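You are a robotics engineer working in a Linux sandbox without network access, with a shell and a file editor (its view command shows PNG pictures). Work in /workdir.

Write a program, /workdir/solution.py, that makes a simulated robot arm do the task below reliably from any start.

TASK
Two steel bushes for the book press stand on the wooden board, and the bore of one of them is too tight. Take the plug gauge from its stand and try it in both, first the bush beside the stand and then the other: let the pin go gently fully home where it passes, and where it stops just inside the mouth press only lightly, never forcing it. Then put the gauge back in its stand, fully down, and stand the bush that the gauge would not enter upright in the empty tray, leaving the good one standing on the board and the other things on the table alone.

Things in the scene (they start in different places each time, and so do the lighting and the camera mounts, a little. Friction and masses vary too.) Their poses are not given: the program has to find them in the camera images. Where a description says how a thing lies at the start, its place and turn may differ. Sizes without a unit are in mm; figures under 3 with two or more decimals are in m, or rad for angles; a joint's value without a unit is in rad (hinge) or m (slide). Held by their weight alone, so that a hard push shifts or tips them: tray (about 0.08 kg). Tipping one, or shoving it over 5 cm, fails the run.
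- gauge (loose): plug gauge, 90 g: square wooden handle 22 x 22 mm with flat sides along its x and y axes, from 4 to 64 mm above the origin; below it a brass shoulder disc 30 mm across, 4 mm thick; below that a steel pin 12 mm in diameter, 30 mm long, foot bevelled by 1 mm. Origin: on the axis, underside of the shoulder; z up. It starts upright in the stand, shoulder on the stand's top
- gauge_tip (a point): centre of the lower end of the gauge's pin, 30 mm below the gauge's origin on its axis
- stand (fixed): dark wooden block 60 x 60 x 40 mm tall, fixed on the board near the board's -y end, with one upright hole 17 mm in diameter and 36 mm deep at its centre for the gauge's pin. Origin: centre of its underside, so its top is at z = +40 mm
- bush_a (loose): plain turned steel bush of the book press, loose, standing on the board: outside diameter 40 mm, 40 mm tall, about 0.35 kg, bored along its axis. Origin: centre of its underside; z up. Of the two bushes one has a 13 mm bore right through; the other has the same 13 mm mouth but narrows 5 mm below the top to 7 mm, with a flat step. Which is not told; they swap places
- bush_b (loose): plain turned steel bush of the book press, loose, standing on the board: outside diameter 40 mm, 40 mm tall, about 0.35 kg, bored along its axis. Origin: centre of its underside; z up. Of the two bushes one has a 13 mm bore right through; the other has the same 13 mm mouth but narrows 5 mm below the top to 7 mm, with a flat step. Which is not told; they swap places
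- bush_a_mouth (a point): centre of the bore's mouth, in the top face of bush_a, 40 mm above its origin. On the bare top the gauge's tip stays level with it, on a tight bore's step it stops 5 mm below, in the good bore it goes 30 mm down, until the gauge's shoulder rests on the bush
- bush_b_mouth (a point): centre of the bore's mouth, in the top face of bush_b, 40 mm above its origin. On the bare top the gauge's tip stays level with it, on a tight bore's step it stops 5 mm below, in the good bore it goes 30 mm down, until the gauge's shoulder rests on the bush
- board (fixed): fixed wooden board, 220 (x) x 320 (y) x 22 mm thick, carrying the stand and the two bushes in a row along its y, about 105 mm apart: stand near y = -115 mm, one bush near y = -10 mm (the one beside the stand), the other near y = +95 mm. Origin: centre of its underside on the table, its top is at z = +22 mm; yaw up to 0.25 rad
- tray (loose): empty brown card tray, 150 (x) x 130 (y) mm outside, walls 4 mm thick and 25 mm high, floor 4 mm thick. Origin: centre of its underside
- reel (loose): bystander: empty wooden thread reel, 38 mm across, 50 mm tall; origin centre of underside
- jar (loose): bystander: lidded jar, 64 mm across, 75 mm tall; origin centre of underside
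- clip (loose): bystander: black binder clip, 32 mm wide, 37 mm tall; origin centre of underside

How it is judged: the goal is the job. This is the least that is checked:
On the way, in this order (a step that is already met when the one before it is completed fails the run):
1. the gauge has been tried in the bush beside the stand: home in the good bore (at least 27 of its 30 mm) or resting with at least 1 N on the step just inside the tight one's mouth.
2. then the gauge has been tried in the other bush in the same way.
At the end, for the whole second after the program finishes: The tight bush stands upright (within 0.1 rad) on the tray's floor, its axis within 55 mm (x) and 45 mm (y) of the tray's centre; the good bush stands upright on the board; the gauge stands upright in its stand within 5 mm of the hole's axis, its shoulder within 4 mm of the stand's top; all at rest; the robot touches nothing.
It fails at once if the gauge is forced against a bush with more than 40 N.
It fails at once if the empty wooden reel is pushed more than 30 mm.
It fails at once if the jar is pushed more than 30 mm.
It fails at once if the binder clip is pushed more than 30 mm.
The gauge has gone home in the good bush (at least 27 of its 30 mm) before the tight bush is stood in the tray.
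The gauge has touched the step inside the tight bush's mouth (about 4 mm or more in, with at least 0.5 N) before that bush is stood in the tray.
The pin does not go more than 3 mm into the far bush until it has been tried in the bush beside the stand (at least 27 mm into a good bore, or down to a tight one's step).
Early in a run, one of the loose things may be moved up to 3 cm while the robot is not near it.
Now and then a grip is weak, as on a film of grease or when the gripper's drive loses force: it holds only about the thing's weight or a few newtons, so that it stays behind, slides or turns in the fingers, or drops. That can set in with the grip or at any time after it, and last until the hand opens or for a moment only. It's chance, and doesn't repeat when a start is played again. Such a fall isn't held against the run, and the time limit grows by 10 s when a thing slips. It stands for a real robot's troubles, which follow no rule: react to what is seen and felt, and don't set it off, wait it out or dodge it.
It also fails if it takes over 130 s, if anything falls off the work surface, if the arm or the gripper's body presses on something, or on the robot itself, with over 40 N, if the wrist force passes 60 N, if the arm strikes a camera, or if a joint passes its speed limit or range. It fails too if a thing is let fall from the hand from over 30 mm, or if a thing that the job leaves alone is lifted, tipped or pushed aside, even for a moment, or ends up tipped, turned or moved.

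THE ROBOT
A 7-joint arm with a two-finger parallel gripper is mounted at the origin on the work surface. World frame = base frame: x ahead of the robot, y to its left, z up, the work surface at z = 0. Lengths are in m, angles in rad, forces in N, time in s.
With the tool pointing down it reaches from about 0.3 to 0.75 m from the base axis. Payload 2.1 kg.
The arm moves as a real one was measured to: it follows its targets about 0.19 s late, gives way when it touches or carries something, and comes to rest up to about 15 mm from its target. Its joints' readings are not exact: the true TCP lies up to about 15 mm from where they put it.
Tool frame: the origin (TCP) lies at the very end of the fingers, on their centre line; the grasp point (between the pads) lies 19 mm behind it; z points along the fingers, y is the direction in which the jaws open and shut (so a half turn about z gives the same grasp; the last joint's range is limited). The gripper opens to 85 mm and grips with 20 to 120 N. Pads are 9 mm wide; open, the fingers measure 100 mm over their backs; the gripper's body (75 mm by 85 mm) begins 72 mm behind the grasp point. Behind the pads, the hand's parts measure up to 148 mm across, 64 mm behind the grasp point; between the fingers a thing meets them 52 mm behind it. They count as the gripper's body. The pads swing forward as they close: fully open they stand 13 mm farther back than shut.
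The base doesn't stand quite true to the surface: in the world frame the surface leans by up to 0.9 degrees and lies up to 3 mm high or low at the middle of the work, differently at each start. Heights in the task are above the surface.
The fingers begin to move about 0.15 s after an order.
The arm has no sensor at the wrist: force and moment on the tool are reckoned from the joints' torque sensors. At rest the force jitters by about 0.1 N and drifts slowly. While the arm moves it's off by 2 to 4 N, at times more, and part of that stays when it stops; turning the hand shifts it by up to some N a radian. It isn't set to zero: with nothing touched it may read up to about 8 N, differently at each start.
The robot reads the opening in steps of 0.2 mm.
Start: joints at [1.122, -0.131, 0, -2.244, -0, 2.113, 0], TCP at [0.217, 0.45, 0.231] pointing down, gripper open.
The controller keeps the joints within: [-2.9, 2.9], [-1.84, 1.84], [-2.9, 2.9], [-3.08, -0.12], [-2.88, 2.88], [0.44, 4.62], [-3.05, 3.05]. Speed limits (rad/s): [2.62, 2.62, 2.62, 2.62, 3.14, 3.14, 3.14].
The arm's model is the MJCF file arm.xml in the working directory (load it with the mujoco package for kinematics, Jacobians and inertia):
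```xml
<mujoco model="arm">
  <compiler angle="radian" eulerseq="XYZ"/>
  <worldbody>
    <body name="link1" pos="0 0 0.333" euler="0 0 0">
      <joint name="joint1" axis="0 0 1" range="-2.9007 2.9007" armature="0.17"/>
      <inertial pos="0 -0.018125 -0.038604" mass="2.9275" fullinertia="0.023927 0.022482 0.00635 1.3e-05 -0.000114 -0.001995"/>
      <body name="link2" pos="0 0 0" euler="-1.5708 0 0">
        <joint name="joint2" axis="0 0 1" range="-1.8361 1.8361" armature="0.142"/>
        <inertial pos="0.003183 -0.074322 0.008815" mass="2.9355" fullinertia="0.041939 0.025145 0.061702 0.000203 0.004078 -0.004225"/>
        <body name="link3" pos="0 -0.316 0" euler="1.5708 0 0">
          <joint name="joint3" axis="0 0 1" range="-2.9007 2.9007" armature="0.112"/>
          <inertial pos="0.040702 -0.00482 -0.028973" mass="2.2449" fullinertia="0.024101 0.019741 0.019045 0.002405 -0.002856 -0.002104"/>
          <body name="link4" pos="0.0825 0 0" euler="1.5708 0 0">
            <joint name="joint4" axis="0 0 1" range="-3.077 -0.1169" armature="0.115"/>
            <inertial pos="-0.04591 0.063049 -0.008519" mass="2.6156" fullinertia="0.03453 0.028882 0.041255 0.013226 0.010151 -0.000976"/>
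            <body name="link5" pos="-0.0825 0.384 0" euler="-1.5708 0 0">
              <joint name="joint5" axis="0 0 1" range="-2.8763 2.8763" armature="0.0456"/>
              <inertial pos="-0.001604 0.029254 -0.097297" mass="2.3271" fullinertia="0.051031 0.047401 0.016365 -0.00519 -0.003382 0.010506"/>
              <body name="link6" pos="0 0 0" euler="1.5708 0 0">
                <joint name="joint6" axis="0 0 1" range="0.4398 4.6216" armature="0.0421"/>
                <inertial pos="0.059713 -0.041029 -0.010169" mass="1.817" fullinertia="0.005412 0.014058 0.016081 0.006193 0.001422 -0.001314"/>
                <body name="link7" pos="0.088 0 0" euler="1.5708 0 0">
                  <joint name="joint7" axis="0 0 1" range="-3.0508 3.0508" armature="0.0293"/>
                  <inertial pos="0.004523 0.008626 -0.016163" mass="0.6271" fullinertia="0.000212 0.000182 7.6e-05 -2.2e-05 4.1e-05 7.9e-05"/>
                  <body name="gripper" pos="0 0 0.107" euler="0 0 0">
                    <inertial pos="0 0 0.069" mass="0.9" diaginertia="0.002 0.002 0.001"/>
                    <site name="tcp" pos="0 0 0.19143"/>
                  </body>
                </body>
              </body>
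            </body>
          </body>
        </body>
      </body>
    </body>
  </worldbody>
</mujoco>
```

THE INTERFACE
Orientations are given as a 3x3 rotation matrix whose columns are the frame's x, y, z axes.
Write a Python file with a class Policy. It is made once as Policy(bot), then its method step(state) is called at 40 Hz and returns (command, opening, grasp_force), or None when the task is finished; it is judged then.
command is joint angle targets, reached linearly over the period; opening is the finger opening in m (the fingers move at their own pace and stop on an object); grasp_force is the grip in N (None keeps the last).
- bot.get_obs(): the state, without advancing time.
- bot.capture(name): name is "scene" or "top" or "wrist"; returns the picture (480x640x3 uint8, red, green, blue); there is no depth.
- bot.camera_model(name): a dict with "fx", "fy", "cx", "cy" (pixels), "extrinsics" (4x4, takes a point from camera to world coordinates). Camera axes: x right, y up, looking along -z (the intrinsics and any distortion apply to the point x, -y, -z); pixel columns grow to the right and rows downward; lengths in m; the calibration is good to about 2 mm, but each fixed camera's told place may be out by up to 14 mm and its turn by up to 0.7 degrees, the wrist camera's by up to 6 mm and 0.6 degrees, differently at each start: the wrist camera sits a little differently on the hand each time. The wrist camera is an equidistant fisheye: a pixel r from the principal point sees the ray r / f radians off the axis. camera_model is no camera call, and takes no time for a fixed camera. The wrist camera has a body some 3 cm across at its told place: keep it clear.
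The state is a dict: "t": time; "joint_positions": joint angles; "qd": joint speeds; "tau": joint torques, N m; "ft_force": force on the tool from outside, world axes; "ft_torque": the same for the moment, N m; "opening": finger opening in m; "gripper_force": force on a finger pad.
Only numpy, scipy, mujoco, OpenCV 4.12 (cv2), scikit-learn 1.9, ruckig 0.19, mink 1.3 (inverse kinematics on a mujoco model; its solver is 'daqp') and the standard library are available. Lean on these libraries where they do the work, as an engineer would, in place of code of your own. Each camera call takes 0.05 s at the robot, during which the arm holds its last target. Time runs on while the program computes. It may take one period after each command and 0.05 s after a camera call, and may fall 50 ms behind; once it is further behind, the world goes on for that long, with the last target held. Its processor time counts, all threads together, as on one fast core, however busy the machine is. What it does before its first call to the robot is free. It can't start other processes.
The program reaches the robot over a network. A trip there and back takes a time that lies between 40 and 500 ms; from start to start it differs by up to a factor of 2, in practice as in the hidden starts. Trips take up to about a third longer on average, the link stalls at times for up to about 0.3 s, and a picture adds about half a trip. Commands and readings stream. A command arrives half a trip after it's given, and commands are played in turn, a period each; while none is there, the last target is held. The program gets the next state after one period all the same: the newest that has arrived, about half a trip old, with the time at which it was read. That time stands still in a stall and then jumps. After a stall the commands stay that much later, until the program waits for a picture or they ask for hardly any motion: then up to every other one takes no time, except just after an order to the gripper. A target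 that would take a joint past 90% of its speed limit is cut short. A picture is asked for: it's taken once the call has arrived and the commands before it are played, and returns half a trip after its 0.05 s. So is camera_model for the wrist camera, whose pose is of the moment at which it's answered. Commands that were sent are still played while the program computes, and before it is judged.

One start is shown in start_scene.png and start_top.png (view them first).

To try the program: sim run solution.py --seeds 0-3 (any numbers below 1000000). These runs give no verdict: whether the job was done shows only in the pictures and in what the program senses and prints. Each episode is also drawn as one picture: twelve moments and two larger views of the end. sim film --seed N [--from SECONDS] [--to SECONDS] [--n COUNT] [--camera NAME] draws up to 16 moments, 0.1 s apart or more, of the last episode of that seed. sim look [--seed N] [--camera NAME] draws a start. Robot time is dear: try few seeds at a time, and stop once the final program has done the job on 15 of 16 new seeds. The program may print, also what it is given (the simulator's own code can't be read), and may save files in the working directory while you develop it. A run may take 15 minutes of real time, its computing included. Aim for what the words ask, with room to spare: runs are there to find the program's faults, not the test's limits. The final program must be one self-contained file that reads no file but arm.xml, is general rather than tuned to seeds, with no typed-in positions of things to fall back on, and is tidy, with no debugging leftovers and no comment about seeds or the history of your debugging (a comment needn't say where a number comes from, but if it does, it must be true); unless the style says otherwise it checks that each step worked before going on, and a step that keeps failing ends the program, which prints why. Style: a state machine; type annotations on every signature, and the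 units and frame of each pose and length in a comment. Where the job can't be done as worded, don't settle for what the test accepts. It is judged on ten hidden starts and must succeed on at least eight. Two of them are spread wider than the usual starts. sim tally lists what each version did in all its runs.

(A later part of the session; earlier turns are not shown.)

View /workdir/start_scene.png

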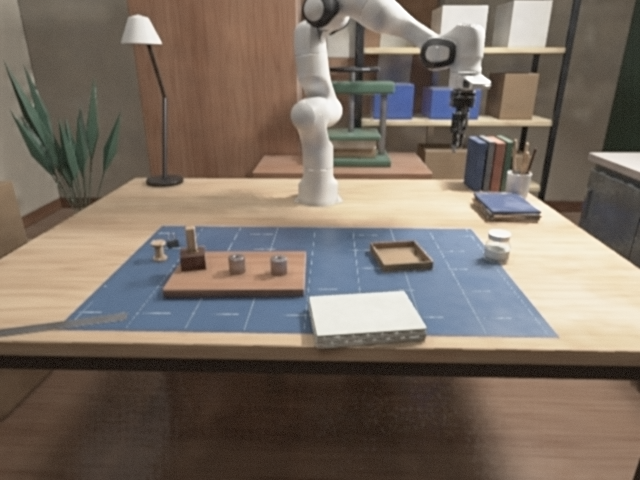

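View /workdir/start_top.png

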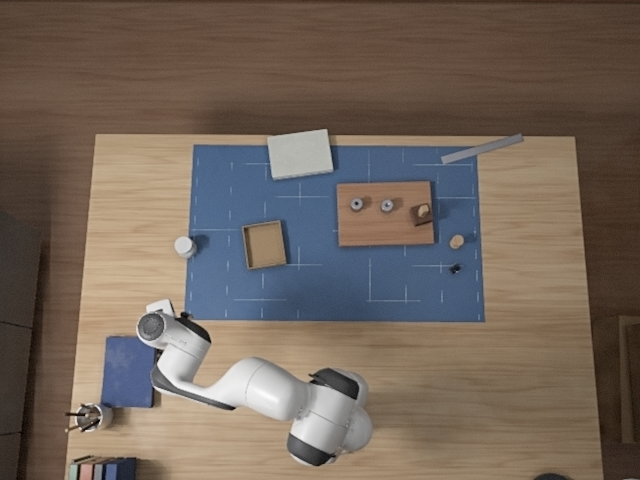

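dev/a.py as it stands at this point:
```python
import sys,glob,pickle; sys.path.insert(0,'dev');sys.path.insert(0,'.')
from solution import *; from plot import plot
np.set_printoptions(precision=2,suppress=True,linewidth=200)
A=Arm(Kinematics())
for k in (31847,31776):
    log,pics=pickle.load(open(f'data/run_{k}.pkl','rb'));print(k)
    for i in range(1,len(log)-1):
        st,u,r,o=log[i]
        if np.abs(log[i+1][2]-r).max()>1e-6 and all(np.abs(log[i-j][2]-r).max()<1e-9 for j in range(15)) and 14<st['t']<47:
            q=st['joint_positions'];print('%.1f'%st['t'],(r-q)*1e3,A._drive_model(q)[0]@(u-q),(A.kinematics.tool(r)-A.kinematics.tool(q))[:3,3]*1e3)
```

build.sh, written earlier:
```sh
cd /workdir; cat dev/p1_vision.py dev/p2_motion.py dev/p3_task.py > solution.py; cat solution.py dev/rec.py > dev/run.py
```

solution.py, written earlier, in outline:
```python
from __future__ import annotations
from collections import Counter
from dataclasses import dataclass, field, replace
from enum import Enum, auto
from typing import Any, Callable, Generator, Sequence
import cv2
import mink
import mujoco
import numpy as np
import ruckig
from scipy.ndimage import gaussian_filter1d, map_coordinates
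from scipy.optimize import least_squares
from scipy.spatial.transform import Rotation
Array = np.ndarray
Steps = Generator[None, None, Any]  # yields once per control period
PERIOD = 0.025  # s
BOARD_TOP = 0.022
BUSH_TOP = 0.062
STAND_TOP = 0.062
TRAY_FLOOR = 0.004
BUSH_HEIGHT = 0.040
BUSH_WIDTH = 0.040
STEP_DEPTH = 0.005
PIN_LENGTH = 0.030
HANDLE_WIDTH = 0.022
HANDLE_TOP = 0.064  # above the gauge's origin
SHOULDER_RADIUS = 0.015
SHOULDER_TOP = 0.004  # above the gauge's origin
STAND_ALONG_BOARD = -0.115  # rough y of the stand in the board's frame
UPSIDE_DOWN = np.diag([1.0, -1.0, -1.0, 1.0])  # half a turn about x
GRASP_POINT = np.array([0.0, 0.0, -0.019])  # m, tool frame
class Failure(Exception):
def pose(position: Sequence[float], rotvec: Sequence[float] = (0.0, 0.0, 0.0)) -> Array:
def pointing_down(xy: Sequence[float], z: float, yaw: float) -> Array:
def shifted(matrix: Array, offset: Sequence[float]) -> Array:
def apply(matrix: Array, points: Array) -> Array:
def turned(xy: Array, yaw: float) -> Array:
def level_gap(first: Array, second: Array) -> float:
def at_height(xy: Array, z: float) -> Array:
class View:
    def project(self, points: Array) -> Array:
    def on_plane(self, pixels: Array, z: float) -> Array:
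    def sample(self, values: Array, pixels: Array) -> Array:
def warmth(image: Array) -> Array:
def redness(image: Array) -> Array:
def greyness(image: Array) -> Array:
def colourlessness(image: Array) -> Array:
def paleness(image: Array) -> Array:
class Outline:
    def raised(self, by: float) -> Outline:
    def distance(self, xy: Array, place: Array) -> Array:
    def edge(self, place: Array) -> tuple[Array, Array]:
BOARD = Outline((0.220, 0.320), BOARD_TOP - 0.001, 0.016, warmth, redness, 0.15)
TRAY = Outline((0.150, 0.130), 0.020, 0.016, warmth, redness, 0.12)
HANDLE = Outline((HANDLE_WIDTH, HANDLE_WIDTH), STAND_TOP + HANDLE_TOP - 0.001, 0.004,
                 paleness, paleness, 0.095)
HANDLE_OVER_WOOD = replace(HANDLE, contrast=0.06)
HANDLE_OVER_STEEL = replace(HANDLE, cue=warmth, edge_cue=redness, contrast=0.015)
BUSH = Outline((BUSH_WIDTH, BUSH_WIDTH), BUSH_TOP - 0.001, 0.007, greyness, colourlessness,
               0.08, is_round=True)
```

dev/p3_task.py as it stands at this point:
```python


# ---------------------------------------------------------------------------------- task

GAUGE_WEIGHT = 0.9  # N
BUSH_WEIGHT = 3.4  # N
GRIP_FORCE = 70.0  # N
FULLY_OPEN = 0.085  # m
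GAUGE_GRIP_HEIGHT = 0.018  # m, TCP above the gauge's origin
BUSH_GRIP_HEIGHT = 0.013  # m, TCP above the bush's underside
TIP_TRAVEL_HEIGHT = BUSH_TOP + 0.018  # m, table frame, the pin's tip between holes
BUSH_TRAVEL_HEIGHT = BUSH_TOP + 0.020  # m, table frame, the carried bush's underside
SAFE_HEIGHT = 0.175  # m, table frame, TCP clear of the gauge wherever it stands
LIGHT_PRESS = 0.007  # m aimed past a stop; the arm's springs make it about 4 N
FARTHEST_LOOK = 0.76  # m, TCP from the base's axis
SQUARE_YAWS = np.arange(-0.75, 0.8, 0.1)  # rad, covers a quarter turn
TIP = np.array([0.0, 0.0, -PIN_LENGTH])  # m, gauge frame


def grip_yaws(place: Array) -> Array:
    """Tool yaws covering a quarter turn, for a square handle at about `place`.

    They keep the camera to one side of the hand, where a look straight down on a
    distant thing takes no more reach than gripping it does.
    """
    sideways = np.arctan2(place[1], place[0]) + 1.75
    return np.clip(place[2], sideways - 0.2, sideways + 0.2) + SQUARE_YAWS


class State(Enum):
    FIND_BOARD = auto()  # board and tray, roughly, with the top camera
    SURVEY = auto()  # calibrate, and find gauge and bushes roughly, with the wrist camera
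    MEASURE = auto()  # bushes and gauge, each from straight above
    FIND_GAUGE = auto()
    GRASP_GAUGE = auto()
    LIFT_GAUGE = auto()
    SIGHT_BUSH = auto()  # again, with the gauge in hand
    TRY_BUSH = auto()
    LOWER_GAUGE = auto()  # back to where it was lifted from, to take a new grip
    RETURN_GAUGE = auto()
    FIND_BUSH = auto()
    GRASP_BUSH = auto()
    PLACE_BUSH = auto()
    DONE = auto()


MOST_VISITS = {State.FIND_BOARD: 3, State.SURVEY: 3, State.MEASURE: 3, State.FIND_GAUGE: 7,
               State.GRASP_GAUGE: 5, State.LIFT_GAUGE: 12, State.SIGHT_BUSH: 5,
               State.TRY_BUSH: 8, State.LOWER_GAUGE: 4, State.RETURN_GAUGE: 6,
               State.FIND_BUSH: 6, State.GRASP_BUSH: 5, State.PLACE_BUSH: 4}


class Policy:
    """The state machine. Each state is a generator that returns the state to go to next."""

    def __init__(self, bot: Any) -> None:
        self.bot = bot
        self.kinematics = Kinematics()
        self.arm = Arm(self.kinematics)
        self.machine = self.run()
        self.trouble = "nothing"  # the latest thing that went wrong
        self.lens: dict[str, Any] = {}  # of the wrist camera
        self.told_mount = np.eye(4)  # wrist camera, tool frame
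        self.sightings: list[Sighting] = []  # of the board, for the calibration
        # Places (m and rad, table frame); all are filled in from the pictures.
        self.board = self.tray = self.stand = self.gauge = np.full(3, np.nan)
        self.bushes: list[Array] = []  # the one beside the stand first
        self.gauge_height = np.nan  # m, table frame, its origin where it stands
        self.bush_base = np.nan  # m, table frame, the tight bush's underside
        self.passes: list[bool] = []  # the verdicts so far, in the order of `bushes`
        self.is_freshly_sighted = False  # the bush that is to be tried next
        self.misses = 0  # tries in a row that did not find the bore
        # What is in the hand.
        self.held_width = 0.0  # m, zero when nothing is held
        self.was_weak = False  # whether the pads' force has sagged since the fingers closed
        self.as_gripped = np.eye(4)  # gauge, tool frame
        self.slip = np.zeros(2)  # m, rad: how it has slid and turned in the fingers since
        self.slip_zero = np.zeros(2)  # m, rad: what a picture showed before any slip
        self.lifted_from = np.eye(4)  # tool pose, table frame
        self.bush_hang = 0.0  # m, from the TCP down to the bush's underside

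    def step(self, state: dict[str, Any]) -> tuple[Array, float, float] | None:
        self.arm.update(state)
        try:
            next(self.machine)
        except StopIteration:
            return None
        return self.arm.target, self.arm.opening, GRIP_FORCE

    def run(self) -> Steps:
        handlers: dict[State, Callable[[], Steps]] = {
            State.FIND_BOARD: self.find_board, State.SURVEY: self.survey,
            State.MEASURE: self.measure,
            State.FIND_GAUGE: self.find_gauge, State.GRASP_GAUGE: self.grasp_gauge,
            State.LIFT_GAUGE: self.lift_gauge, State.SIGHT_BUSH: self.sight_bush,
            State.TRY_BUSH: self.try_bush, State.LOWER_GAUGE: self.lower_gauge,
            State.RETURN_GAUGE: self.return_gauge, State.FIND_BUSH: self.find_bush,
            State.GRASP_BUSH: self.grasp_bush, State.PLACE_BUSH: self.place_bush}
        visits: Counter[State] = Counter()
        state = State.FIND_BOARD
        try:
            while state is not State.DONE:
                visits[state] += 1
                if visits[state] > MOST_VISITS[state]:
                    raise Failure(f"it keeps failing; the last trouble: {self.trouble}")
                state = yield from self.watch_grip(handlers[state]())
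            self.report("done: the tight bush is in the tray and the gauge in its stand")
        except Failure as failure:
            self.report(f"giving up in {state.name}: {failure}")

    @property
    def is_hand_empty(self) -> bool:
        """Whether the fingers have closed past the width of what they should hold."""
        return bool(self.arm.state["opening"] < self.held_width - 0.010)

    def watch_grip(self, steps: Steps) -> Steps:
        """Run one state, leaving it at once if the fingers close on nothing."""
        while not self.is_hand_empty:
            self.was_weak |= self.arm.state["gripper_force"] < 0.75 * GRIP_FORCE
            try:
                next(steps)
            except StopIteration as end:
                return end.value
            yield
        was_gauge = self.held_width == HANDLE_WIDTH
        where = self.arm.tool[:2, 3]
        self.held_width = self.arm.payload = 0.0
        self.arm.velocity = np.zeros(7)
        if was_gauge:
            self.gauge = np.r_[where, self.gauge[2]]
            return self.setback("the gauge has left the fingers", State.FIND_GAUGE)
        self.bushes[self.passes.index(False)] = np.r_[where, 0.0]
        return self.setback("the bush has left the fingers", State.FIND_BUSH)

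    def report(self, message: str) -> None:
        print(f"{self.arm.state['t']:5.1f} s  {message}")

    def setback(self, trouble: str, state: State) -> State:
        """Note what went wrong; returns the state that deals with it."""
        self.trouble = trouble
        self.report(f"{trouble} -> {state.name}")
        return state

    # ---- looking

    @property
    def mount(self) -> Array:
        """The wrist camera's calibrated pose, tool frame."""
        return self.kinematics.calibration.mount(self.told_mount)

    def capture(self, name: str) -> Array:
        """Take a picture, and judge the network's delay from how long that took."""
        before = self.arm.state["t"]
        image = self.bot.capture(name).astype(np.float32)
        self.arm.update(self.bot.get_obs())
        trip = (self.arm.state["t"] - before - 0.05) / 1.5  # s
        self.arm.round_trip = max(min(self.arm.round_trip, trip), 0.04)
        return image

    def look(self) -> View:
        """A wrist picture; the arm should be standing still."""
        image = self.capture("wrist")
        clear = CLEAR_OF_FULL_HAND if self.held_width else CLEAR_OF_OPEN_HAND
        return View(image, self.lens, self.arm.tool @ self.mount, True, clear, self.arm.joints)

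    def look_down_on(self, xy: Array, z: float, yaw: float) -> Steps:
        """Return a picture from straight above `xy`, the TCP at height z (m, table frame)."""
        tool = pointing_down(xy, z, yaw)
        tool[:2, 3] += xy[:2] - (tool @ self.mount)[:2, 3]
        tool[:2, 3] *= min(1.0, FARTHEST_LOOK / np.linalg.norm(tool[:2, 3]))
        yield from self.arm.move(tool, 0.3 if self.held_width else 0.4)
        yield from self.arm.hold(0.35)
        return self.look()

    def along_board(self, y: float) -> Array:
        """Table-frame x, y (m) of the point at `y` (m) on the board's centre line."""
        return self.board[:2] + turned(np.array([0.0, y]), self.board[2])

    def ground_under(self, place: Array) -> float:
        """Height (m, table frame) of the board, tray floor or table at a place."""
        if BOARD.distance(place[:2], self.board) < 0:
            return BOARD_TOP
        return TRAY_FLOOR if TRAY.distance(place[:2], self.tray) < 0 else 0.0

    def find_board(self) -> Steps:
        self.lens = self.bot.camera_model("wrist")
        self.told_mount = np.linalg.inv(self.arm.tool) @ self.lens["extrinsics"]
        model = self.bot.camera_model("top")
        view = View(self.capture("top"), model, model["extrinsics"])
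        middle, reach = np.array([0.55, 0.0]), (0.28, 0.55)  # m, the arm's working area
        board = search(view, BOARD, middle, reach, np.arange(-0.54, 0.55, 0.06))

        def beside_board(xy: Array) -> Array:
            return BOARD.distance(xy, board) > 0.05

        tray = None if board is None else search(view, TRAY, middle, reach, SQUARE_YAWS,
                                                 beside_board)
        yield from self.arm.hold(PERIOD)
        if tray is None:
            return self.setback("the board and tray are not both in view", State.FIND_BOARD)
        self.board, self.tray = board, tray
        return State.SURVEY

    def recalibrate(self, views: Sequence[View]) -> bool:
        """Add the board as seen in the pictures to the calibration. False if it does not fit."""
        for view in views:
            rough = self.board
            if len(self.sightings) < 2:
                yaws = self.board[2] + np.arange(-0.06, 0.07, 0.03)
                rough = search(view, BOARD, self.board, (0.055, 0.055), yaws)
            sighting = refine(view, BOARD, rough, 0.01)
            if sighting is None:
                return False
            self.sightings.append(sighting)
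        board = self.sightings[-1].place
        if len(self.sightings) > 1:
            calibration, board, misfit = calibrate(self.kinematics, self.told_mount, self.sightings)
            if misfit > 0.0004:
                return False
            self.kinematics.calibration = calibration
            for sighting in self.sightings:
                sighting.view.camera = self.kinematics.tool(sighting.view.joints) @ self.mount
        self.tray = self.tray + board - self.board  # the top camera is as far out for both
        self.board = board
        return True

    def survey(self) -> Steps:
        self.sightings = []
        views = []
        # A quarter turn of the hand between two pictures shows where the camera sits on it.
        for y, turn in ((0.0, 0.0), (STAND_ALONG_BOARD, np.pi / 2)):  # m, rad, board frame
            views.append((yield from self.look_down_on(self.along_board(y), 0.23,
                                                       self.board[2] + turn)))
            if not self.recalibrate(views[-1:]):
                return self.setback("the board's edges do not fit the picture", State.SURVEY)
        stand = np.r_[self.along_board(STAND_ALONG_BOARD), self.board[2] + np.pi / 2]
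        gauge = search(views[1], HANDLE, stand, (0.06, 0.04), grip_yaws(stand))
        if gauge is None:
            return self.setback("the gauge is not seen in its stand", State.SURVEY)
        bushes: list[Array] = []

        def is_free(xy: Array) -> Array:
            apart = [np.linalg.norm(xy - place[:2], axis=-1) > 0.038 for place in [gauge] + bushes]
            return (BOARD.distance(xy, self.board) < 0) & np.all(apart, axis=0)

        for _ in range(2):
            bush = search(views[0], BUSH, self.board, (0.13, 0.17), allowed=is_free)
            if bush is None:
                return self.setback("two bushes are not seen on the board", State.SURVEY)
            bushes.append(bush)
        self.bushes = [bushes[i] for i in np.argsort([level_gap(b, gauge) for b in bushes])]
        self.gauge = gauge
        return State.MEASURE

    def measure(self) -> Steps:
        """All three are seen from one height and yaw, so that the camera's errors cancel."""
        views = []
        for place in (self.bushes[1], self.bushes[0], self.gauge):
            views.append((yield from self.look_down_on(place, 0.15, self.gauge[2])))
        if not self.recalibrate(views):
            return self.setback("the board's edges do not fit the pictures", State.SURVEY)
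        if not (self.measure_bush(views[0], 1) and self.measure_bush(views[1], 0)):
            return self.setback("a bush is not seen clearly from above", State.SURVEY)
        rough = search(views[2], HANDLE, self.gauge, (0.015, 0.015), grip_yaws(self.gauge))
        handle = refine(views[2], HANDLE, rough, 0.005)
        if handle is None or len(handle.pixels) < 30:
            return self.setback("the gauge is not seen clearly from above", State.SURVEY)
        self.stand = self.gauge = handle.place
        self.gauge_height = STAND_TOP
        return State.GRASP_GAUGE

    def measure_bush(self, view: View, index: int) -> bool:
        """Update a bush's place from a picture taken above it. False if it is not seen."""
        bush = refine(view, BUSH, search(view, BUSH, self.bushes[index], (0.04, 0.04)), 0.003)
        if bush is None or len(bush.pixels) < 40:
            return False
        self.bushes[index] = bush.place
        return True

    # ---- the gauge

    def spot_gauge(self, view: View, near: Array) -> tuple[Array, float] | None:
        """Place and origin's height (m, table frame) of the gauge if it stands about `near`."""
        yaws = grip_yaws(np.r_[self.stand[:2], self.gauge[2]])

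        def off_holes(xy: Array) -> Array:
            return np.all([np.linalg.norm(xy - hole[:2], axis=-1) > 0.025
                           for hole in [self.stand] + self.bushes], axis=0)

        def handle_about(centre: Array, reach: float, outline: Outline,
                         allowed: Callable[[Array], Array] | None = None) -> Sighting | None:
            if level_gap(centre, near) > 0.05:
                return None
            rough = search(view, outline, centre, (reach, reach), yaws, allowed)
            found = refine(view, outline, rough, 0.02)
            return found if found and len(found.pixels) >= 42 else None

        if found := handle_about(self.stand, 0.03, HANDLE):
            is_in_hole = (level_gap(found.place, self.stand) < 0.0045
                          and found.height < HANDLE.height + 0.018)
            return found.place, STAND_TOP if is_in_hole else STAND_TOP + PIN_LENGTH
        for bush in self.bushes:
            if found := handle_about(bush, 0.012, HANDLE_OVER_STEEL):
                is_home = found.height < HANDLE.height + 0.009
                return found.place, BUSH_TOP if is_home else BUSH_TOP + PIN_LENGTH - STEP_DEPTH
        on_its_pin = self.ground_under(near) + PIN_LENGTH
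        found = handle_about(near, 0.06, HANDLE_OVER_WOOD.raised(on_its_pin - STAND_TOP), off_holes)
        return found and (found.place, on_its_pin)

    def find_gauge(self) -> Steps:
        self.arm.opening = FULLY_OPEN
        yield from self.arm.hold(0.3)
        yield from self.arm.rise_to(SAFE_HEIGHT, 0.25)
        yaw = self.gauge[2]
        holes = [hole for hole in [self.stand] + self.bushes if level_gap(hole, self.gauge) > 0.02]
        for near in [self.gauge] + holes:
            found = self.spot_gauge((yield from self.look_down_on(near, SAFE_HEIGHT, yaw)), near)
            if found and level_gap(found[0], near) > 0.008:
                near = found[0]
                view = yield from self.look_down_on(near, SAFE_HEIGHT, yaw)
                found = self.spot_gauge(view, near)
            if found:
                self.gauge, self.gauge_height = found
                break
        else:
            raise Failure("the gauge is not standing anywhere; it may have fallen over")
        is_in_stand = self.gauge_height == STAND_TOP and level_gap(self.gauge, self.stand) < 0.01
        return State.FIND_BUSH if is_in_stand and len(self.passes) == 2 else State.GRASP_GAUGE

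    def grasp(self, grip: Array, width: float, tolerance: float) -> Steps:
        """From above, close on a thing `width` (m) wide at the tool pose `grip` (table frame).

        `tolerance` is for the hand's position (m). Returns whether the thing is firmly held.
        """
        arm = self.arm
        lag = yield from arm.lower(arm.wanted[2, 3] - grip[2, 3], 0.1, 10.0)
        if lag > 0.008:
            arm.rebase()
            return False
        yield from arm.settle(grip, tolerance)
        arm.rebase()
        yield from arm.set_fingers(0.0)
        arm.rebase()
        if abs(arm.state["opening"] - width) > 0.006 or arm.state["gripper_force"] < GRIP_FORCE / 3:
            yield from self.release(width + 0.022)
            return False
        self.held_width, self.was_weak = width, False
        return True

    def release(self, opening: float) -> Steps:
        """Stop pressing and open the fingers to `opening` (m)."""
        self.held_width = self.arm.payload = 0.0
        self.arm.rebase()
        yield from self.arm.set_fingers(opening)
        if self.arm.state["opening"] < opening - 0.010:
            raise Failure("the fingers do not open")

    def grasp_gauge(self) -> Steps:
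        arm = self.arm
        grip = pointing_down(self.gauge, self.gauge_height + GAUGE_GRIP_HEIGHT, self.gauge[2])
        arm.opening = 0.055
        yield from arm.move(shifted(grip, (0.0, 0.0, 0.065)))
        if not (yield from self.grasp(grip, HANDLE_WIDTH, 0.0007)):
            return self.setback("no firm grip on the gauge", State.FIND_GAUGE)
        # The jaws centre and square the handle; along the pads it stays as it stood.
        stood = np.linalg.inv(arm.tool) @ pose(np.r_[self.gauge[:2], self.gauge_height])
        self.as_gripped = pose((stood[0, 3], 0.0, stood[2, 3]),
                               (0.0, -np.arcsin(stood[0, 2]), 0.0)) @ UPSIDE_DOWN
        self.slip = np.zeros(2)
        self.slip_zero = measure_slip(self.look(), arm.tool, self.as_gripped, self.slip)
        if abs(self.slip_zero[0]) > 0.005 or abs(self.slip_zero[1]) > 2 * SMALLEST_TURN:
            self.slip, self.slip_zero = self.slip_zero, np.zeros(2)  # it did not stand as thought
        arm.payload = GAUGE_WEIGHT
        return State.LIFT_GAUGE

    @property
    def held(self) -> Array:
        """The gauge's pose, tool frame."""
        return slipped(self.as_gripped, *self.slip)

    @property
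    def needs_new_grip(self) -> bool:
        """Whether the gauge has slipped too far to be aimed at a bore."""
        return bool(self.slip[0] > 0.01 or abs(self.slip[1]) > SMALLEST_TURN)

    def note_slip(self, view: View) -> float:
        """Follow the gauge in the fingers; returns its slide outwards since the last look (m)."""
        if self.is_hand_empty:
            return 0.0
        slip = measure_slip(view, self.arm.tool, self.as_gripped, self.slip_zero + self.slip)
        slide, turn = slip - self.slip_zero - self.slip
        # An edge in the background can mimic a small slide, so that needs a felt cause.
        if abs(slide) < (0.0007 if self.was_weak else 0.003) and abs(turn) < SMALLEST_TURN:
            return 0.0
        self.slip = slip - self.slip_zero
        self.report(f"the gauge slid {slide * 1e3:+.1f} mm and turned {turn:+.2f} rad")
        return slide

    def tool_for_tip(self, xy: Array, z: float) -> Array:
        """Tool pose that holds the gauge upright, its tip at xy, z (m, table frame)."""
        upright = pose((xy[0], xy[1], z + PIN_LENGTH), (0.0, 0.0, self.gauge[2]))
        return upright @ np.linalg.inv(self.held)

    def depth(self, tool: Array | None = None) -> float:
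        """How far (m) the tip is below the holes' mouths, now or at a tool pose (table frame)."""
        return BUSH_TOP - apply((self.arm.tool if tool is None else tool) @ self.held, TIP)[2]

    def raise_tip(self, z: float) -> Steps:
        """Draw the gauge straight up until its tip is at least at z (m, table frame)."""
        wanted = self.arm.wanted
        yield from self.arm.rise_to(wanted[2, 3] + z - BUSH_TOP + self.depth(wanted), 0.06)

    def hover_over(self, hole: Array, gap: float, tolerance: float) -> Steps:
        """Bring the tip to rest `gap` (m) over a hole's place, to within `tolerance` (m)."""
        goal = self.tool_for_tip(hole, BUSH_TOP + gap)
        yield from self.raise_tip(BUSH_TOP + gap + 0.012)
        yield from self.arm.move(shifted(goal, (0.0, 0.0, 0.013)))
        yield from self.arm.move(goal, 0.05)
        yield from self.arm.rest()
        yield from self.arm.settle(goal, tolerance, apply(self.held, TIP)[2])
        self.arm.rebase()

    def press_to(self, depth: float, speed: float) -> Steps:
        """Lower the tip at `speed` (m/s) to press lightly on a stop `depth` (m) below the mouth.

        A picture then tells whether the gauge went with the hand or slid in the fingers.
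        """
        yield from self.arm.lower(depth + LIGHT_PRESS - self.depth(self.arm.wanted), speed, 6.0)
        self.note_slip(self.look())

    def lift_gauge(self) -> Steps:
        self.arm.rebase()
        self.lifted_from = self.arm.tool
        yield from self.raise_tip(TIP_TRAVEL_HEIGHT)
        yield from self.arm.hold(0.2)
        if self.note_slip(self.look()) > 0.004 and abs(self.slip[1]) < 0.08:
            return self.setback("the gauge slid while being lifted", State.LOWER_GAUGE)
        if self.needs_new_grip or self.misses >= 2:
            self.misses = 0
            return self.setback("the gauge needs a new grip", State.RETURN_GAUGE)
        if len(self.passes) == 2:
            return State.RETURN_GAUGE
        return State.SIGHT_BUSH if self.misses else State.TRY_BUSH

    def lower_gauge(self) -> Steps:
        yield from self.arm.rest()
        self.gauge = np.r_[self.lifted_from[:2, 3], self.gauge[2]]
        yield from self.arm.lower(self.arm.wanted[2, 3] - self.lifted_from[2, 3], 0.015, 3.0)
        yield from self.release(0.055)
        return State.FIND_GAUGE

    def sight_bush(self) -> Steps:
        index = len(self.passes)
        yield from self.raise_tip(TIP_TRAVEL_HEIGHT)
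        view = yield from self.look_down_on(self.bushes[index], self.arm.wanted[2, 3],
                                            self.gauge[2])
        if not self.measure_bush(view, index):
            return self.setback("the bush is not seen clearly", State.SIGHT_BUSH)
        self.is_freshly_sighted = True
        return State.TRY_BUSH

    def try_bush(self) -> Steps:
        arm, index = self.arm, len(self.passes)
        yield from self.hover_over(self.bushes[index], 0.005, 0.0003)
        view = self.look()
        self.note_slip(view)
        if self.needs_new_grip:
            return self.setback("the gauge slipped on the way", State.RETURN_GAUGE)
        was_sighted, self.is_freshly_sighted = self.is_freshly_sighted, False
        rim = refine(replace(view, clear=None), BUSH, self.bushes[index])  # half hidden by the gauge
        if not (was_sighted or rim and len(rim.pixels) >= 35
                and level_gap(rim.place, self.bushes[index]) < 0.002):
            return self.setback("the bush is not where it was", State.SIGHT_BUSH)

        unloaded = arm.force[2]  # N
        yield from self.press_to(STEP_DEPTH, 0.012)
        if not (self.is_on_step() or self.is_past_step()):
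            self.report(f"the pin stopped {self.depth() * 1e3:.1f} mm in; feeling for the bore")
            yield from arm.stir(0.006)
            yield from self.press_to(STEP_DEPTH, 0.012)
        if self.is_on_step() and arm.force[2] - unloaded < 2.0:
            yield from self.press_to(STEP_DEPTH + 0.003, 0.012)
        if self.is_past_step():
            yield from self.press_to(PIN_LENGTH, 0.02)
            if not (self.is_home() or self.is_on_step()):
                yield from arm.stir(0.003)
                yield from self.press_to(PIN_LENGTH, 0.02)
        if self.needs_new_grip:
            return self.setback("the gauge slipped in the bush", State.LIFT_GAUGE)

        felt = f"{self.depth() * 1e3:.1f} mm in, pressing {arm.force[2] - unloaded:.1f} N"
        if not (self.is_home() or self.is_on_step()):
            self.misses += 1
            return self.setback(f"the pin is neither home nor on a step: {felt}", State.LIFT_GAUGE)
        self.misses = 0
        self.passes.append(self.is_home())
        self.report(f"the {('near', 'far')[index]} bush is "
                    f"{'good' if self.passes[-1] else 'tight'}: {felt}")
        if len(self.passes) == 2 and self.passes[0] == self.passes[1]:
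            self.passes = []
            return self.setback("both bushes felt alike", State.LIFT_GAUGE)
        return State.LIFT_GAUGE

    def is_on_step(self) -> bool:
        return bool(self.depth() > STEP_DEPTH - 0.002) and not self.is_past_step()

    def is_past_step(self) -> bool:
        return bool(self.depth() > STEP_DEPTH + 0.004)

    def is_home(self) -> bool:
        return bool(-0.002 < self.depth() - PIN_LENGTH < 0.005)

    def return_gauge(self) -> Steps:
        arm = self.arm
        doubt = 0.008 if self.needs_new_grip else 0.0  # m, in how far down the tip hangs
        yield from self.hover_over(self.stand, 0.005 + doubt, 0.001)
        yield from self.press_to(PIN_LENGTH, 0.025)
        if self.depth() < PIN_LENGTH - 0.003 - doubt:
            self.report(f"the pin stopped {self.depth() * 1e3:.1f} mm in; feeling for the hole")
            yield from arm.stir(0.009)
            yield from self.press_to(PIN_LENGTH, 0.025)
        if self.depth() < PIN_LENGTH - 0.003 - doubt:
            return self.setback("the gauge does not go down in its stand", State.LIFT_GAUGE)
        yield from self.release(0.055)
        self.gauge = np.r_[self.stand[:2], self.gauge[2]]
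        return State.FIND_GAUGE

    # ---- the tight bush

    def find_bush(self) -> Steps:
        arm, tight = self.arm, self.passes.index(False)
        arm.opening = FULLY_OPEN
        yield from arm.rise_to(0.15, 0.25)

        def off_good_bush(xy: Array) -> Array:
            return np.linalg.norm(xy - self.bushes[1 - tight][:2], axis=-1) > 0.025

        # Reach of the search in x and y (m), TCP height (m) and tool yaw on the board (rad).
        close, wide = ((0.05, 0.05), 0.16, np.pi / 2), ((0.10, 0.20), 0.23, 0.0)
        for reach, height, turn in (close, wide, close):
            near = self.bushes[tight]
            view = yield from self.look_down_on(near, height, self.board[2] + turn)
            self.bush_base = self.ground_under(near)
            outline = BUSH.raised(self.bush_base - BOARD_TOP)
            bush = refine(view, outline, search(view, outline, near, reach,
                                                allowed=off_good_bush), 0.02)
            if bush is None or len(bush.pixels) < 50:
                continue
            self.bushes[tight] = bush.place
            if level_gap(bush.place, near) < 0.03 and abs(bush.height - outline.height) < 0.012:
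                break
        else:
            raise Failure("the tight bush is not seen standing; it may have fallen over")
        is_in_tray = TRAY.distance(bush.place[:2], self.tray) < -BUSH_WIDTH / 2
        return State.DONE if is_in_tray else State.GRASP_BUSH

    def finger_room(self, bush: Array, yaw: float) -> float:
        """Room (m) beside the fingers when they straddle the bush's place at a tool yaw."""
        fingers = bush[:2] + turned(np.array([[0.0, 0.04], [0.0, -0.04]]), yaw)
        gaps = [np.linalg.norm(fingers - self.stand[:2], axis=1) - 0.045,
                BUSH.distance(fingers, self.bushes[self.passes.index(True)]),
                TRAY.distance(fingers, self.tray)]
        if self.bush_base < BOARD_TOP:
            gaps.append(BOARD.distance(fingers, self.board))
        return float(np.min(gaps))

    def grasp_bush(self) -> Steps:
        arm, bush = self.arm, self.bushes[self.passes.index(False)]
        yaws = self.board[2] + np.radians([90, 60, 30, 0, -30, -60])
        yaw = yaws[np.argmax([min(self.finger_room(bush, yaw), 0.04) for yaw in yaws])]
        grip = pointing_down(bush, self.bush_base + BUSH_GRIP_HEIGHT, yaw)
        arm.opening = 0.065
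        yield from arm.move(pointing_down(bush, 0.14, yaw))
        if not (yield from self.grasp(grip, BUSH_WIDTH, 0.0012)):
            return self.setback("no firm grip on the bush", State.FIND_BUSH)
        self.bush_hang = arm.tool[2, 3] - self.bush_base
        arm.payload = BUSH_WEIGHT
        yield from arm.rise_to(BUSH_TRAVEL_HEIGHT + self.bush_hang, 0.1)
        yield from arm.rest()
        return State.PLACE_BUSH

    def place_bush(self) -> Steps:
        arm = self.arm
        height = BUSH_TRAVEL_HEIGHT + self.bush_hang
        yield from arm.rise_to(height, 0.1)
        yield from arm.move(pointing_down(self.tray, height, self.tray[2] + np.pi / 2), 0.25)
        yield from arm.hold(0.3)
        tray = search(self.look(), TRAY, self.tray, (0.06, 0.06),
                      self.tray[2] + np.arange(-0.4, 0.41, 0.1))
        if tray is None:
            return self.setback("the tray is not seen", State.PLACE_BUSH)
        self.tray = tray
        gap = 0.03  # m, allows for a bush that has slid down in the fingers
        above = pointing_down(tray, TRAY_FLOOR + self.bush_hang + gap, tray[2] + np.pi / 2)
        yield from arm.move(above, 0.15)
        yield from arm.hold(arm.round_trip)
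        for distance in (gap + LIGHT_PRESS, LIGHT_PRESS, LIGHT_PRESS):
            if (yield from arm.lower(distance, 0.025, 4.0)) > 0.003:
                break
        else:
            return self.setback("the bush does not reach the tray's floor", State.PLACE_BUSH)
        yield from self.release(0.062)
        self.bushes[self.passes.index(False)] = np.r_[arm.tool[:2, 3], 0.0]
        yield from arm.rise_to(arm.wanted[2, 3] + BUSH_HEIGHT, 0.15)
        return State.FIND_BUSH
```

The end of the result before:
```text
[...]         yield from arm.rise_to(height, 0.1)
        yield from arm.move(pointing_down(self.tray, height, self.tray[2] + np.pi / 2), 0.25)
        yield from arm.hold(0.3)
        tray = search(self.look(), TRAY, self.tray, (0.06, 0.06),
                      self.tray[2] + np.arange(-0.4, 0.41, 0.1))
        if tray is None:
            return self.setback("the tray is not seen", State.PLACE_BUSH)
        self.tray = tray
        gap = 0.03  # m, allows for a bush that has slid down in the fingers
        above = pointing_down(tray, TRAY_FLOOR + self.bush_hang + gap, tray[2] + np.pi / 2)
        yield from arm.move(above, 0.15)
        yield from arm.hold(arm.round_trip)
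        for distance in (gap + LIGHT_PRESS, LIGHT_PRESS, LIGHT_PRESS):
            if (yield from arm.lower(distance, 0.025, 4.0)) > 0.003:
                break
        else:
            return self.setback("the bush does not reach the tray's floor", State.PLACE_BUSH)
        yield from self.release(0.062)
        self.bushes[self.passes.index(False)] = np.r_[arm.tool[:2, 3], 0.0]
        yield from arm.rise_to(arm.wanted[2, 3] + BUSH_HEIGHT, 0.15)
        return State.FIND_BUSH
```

```bash
cd /workdir; python - <<'E'
def rep(s,a,b):
    assert a in s,a
    return s.replace(a,b)
s=open('dev/p3_task.py').read()
s=rep(s,"        self.lifted_from = np.eye(4)  # tool pose, table frame","        self.seat = np.eye(4)  # tool pose, table frame, that sets the gauge down in a hole")
s=rep(s,"LOWER_GAUGE = auto()  # back to where it was lifted from, to take a new grip","LOWER_GAUGE = auto()  # into the hole below it, to take a new grip")
s=rep(s,'''    def watch_grip(''','''    @property
    def is_grip_weak(self) -> bool:
        return bool(self.arm.state["gripper_force"] < 0.75 * GRIP_FORCE)

    def watch_grip(''')
s=rep(s,'''self.was_weak |= self.arm.state["gripper_force"] < 0.75 * GRIP_FORCE''',"self.was_weak |= self.is_grip_weak")
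s=rep(s,''' or arm.state["gripper_force"] < GRIP_FORCE / 3:''',''' or self.is_grip_weak:''')
s=rep(s,"        self.lifted_from = self.arm.tool\n","        self.seat, was_deep = self.arm.tool, self.is_past_step()\n")
s=rep(s,'''        if self.needs_new_grip or self.misses >= 2:''','''        if self.is_grip_weak and was_deep and not self.needs_new_grip:
            return self.setback("the grip on the gauge is weak", State.LOWER_GAUGE)
        if self.needs_new_grip or self.misses >= 2:''')
s=s.replace("self.lifted_from","self.seat")
a=s.index("        if self.needs_new_grip:\n            return self.setback(\"the gauge slipped on the way\"");b=s.index("        unloaded = arm.force")
s=s[:a]+'''        # The gauge hides half of the bush, which is still enough to tell that it has not moved.
        rim = refine(replace(view, clear=None), BUSH, bush)
        is_there = rim is not None and len(rim.pixels) >= 35 and level_gap(rim.place, bush) < 0.002
        was_sighted, self.is_freshly_sighted = self.is_freshly_sighted, False
        if self.needs_new_grip:
            if is_there and abs(self.slip[1]) < 0.08 and self.slip[0] > 0.01:
                self.seat = shifted(arm.tool, (0.0, 0.0, self.depth() - PIN_LENGTH))
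                return self.setback("the gauge slid down into the bush", State.LOWER_GAUGE)
            return self.setback("the gauge slipped on the way", State.LIFT_GAUGE)
        if not (is_there or was_sighted):
            return self.setback("the bush is not where it was", State.SIGHT_BUSH)

'''+s[b:]
s=rep(s,'''        yield from self.hover_over(self.bushes[index], 0.005, 0.0003)
''','''        bush = self.bushes[index]
        yield from self.hover_over(bush, 0.005, 0.0003)
''')
s=rep(s,"self.tray) < -BUSH_WIDTH / 2","self.tray) < -0.015")
s=rep(s,'''        yield from arm.rest()
        return State.PLACE_BUSH
''','''        yield from arm.hold(0.3)
        top = BUSH.raised(BUSH_TRAVEL_HEIGHT - BOARD_TOP)
        seen = refine(replace(self.look(), clear=None), top, bush, 0.02)
        if self.is_hand_empty or self.is_grip_weak or not (
                seen and len(seen.pixels) >= 30 and top.height - seen.height < 0.008):
            yield from arm.lower(arm.wanted[2, 3] - grip[2, 3], 0.03, 3.0)
            yield from self.release(0.065)
            return self.setback("the bush is not safely held", State.FIND_BUSH)
        return State.PLACE_BUSH
''')
s=rep(s,"if self.is_hand_empty or self.is_grip_weak or not (\n                seen and len(seen.pixels) >= 30 and top.height - seen.height < 0.008):","is_up = seen is not None and len(seen.pixels) >= 30 and top.height - seen.height < 0.008\n        if self.is_grip_weak or not is_up:")
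s=rep(s,'''            State.MEASURE: self.measure,
            State.FIND_GAUGE: self.find_gauge, State.GRASP_GAUGE: self.grasp_gauge,
            State.LIFT_GAUGE: self.lift_gauge, State.SIGHT_BUSH: self.sight_bush,
            State.TRY_BUSH: self.try_bush, State.LOWER_GAUGE: self.lower_gauge,
            State.RETURN_GAUGE: self.return_gauge, State.FIND_BUSH: self.find_bush,
            State.GRASP_BUSH: self.grasp_bush, State.PLACE_BUSH: self.place_bush}''','''            State.MEASURE: self.measure, State.FIND_GAUGE: self.find_gauge,
            State.GRASP_GAUGE: self.grasp_gauge, State.LIFT_GAUGE: self.lift_gauge,
            State.SIGHT_BUSH: self.sight_bush, State.TRY_BUSH: self.try_bush,
            State.LOWER_GAUGE: self.lower_gauge, State.RETURN_GAUGE: self.return_gauge,
            State.FIND_BUSH: self.find_bush, State.GRASP_BUSH: self.grasp_bush,
            State.PLACE_BUSH: self.place_bush}''')
open('dev/p3_task.py','w').write(s)
E
sh dev/build.sh; cat > dev/a.py <<'E'
import sys,pickle,glob; sys.path.insert(0,'.')
from solution import *
np.set_printoptions(precision=2,suppress=True)
lens=dict(fx=430.845,fy=430.845,cx=314.609,cy=236.059);K=Kinematics()
for f in sorted(glob.glob('data/run_*')):
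    log,pics=pickle.load(open(f,'rb'));K.calibration=Calibration(pics[-1]['cal'])
    for p in pics[5:]:
        if not .03<p['obs']['opening']<.045: continue
        T=K.tool(p['obs']['joint_positions']);v=View(p['im'].astype(np.float32),lens,T@K.calibration.mount(p['told']),True);print(f[9:-4],end=' ')
        for d in (0,.005,.012,.022):
            top=BUSH.raised(T[2,3]-.0135-BOARD_TOP+d);r=refine(v,top,np.r_[T[:2,3],0],.02);print('|',r and '%d %.1f'%(len(r.pixels),(top.height-r.height)*1e3),end=' ')
        print()
E
python dev/a.py
```

```text
13016 | 40 3.2 | 37 7.7 | 28 10.5 | 25 -5.9 
20645 | 37 0.9 | 37 5.9 | 38 11.1 | 17 0.3 
26032 | 54 -0.9 | 54 4.0 | 54 10.9 | 22 -14.7 
28742 | 34 -1.3 | 32 3.8 | 27 2.2 | 26 0.4 
31095 | 45 2.5 | 45 7.4 | 24 -6.9 | 17 -2.1 
31776 | 60 0.5 | 60 5.4 | 60 12.4 | 21 -15.7 
31847 | 45 -2.3 | 44 2.6 | 21 -14.3 | 22 -2.7 
40946 | 47 -1.5 | 48 3.5 | 48 10.1 | 20 5.1 
5941 | 58 1.9 | 58 6.8 | 58 13.8 | 29 -8.2 
5941 | 57 0.1 | 57 5.1 | 58 12.1 | 26 -7.4 
60288 | 57 -0.3 | 56 4.8 | 58 11.8 | 23 -6.2 
67336 | 54 1.1 | 54 6.3 | 55 11.9 | None 
69380 | 44 1.0 | 40 4.7 | 25 -5.6 | 23 -11.6 
73360 | 44 -9.0 | 38 -0.3 | 20 -12.2 | 23 0.9 
90840 | 58 3.5 | 59 8.6 | 31 -7.8 | 21 -10.4 
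90840 | 44 1.5 | 46 6.5 | 33 7.1 | 17 -5.9 
96287 | 53 1.1 | 53 6.0 | 51 12.6 | 35 -8.6 
96877 | None | None | None | 18 1.1
```

```bash
cd /workdir; python - <<'E'
def rep(s,a,b):
    assert a in s,a
    return s.replace(a,b)
s=open('dev/p3_task.py').read()
a=s.index("        yield from arm.hold(0.3)\n        top = ");b=s.index("            yield from arm.lower(arm.wanted[2, 3] - grip[2, 3], 0.03, 3.0)")
s=s[:a]+"        yield from arm.rest()\n        if self.was_weak:\n"+s[b:]
s=rep(s,"the bush is not safely held","the grip on the bush is weak")
s=rep(s,"BUSH_TRAVEL_HEIGHT = BUSH_TOP + 0.020  # m, table frame, the carried bush's underside","# m, table frame, the carried bush's underside: it clears the other even if it slides down.\nBUSH_TRAVEL_HEIGHT = BUSH_TOP + 0.030")
s=rep(s,"        yield from arm.rise_to(height, 0.1)\n        yield from arm.move(pointing_down(self.tray","        yield from arm.rise_to(height, 0.1)\n        yield from arm.move(pointing_down(self.tray")
open('dev/p3_task.py','w').write(s)
E
sh dev/build.sh
mk(){ (cat dev/run.py; echo "FAULTS=$2"; cat dev/inj.py) > dev/f_$1.py; }
mk a "[('try_bush',1,1.7,.8),('grasp_bush',1,4.3,.15)]"
mk b "[('lift_gauge',1,0.1,.2),('place_bush',1,0.1,.5)]"
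sim run dev/f_a.py --seeds 8; sim run dev/f_b.py --seeds 9
```

```text
seed 8: ran (98.05 s, 0.46 s of it while the program computed)
  peaks (forces smoothed over 0.04 s; joint_speed as a share of its limit): {'wrist_N': 7.61, 'joint_speed': 0.66}
  printed:
    key 96877
       INJECT ('try_bush', 1, 1.7, 0.8)
       [21.1 grip 9]
       [21.9 grip 71]
       [22.1 grip 22]
     26.6 s  the gauge slid +37.0 mm and turned +0.00 rad
     26.6 s  the gauge slid down into the bush -> LOWER_GAUGE
     48.1 s  the near bush is good: 30.1 mm in, pressing 6.9 N
     59.7 s  the far bush is tight: 5.3 mm in, pressing 4.9 N
       INJECT ('grasp_bush', 1, 4.3, 0.15)
       [77.9 grip 0]
     78.1 s  the bush has left the fingers -> FIND_BUSH
    find_board 0.9|survey 5.6|measure 6.2|grasp_gauge 4.0|lift_gauge 1.9|try_bush 8.0|lower_gauge 2.5|find_gauge 2.9|grasp_gauge 5.9|lift_gauge 1.8|try_bush 8.3|lift_gauge 1.9|try_bush 9.7|lift_gauge 1.4|return_gauge 6.7|find_gauge 3.1|find_bush 2.2|grasp_bush 5.0|find_bush 2.5|grasp_bush 5.4|place_bush 7.5|find_bush 2.9|
     96.5 s  done: the tight bush is in the tray and the gauge in its stand
seed 8 drawn, picture: /workdir/pics/film_35_8.png
1 run
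seed 9: ran (37.39 s, 0.42 s of it while the program computed)
  peaks (forces smoothed over 0.04 s; joint_speed as a share of its limit): {'wrist_N': 4.32, 'joint_speed': 0.66}
  printed:
    key 37686
       INJECT ('lift_gauge', 1, 0.1, 0.2)
       [18.5 grip 9]
       [18.8 grip 68]
     19.8 s  the gauge slid +42.1 mm and turned +0.12 rad
     19.8 s  the gauge needs a new grip -> RETURN_GAUGE
     35.9 s  giving up in FIND_GAUGE: the gauge is not standing anywhere; it may have fallen over
seed 9 drawn, picture: /workdir/pics/film_36_9.png
1 run
```

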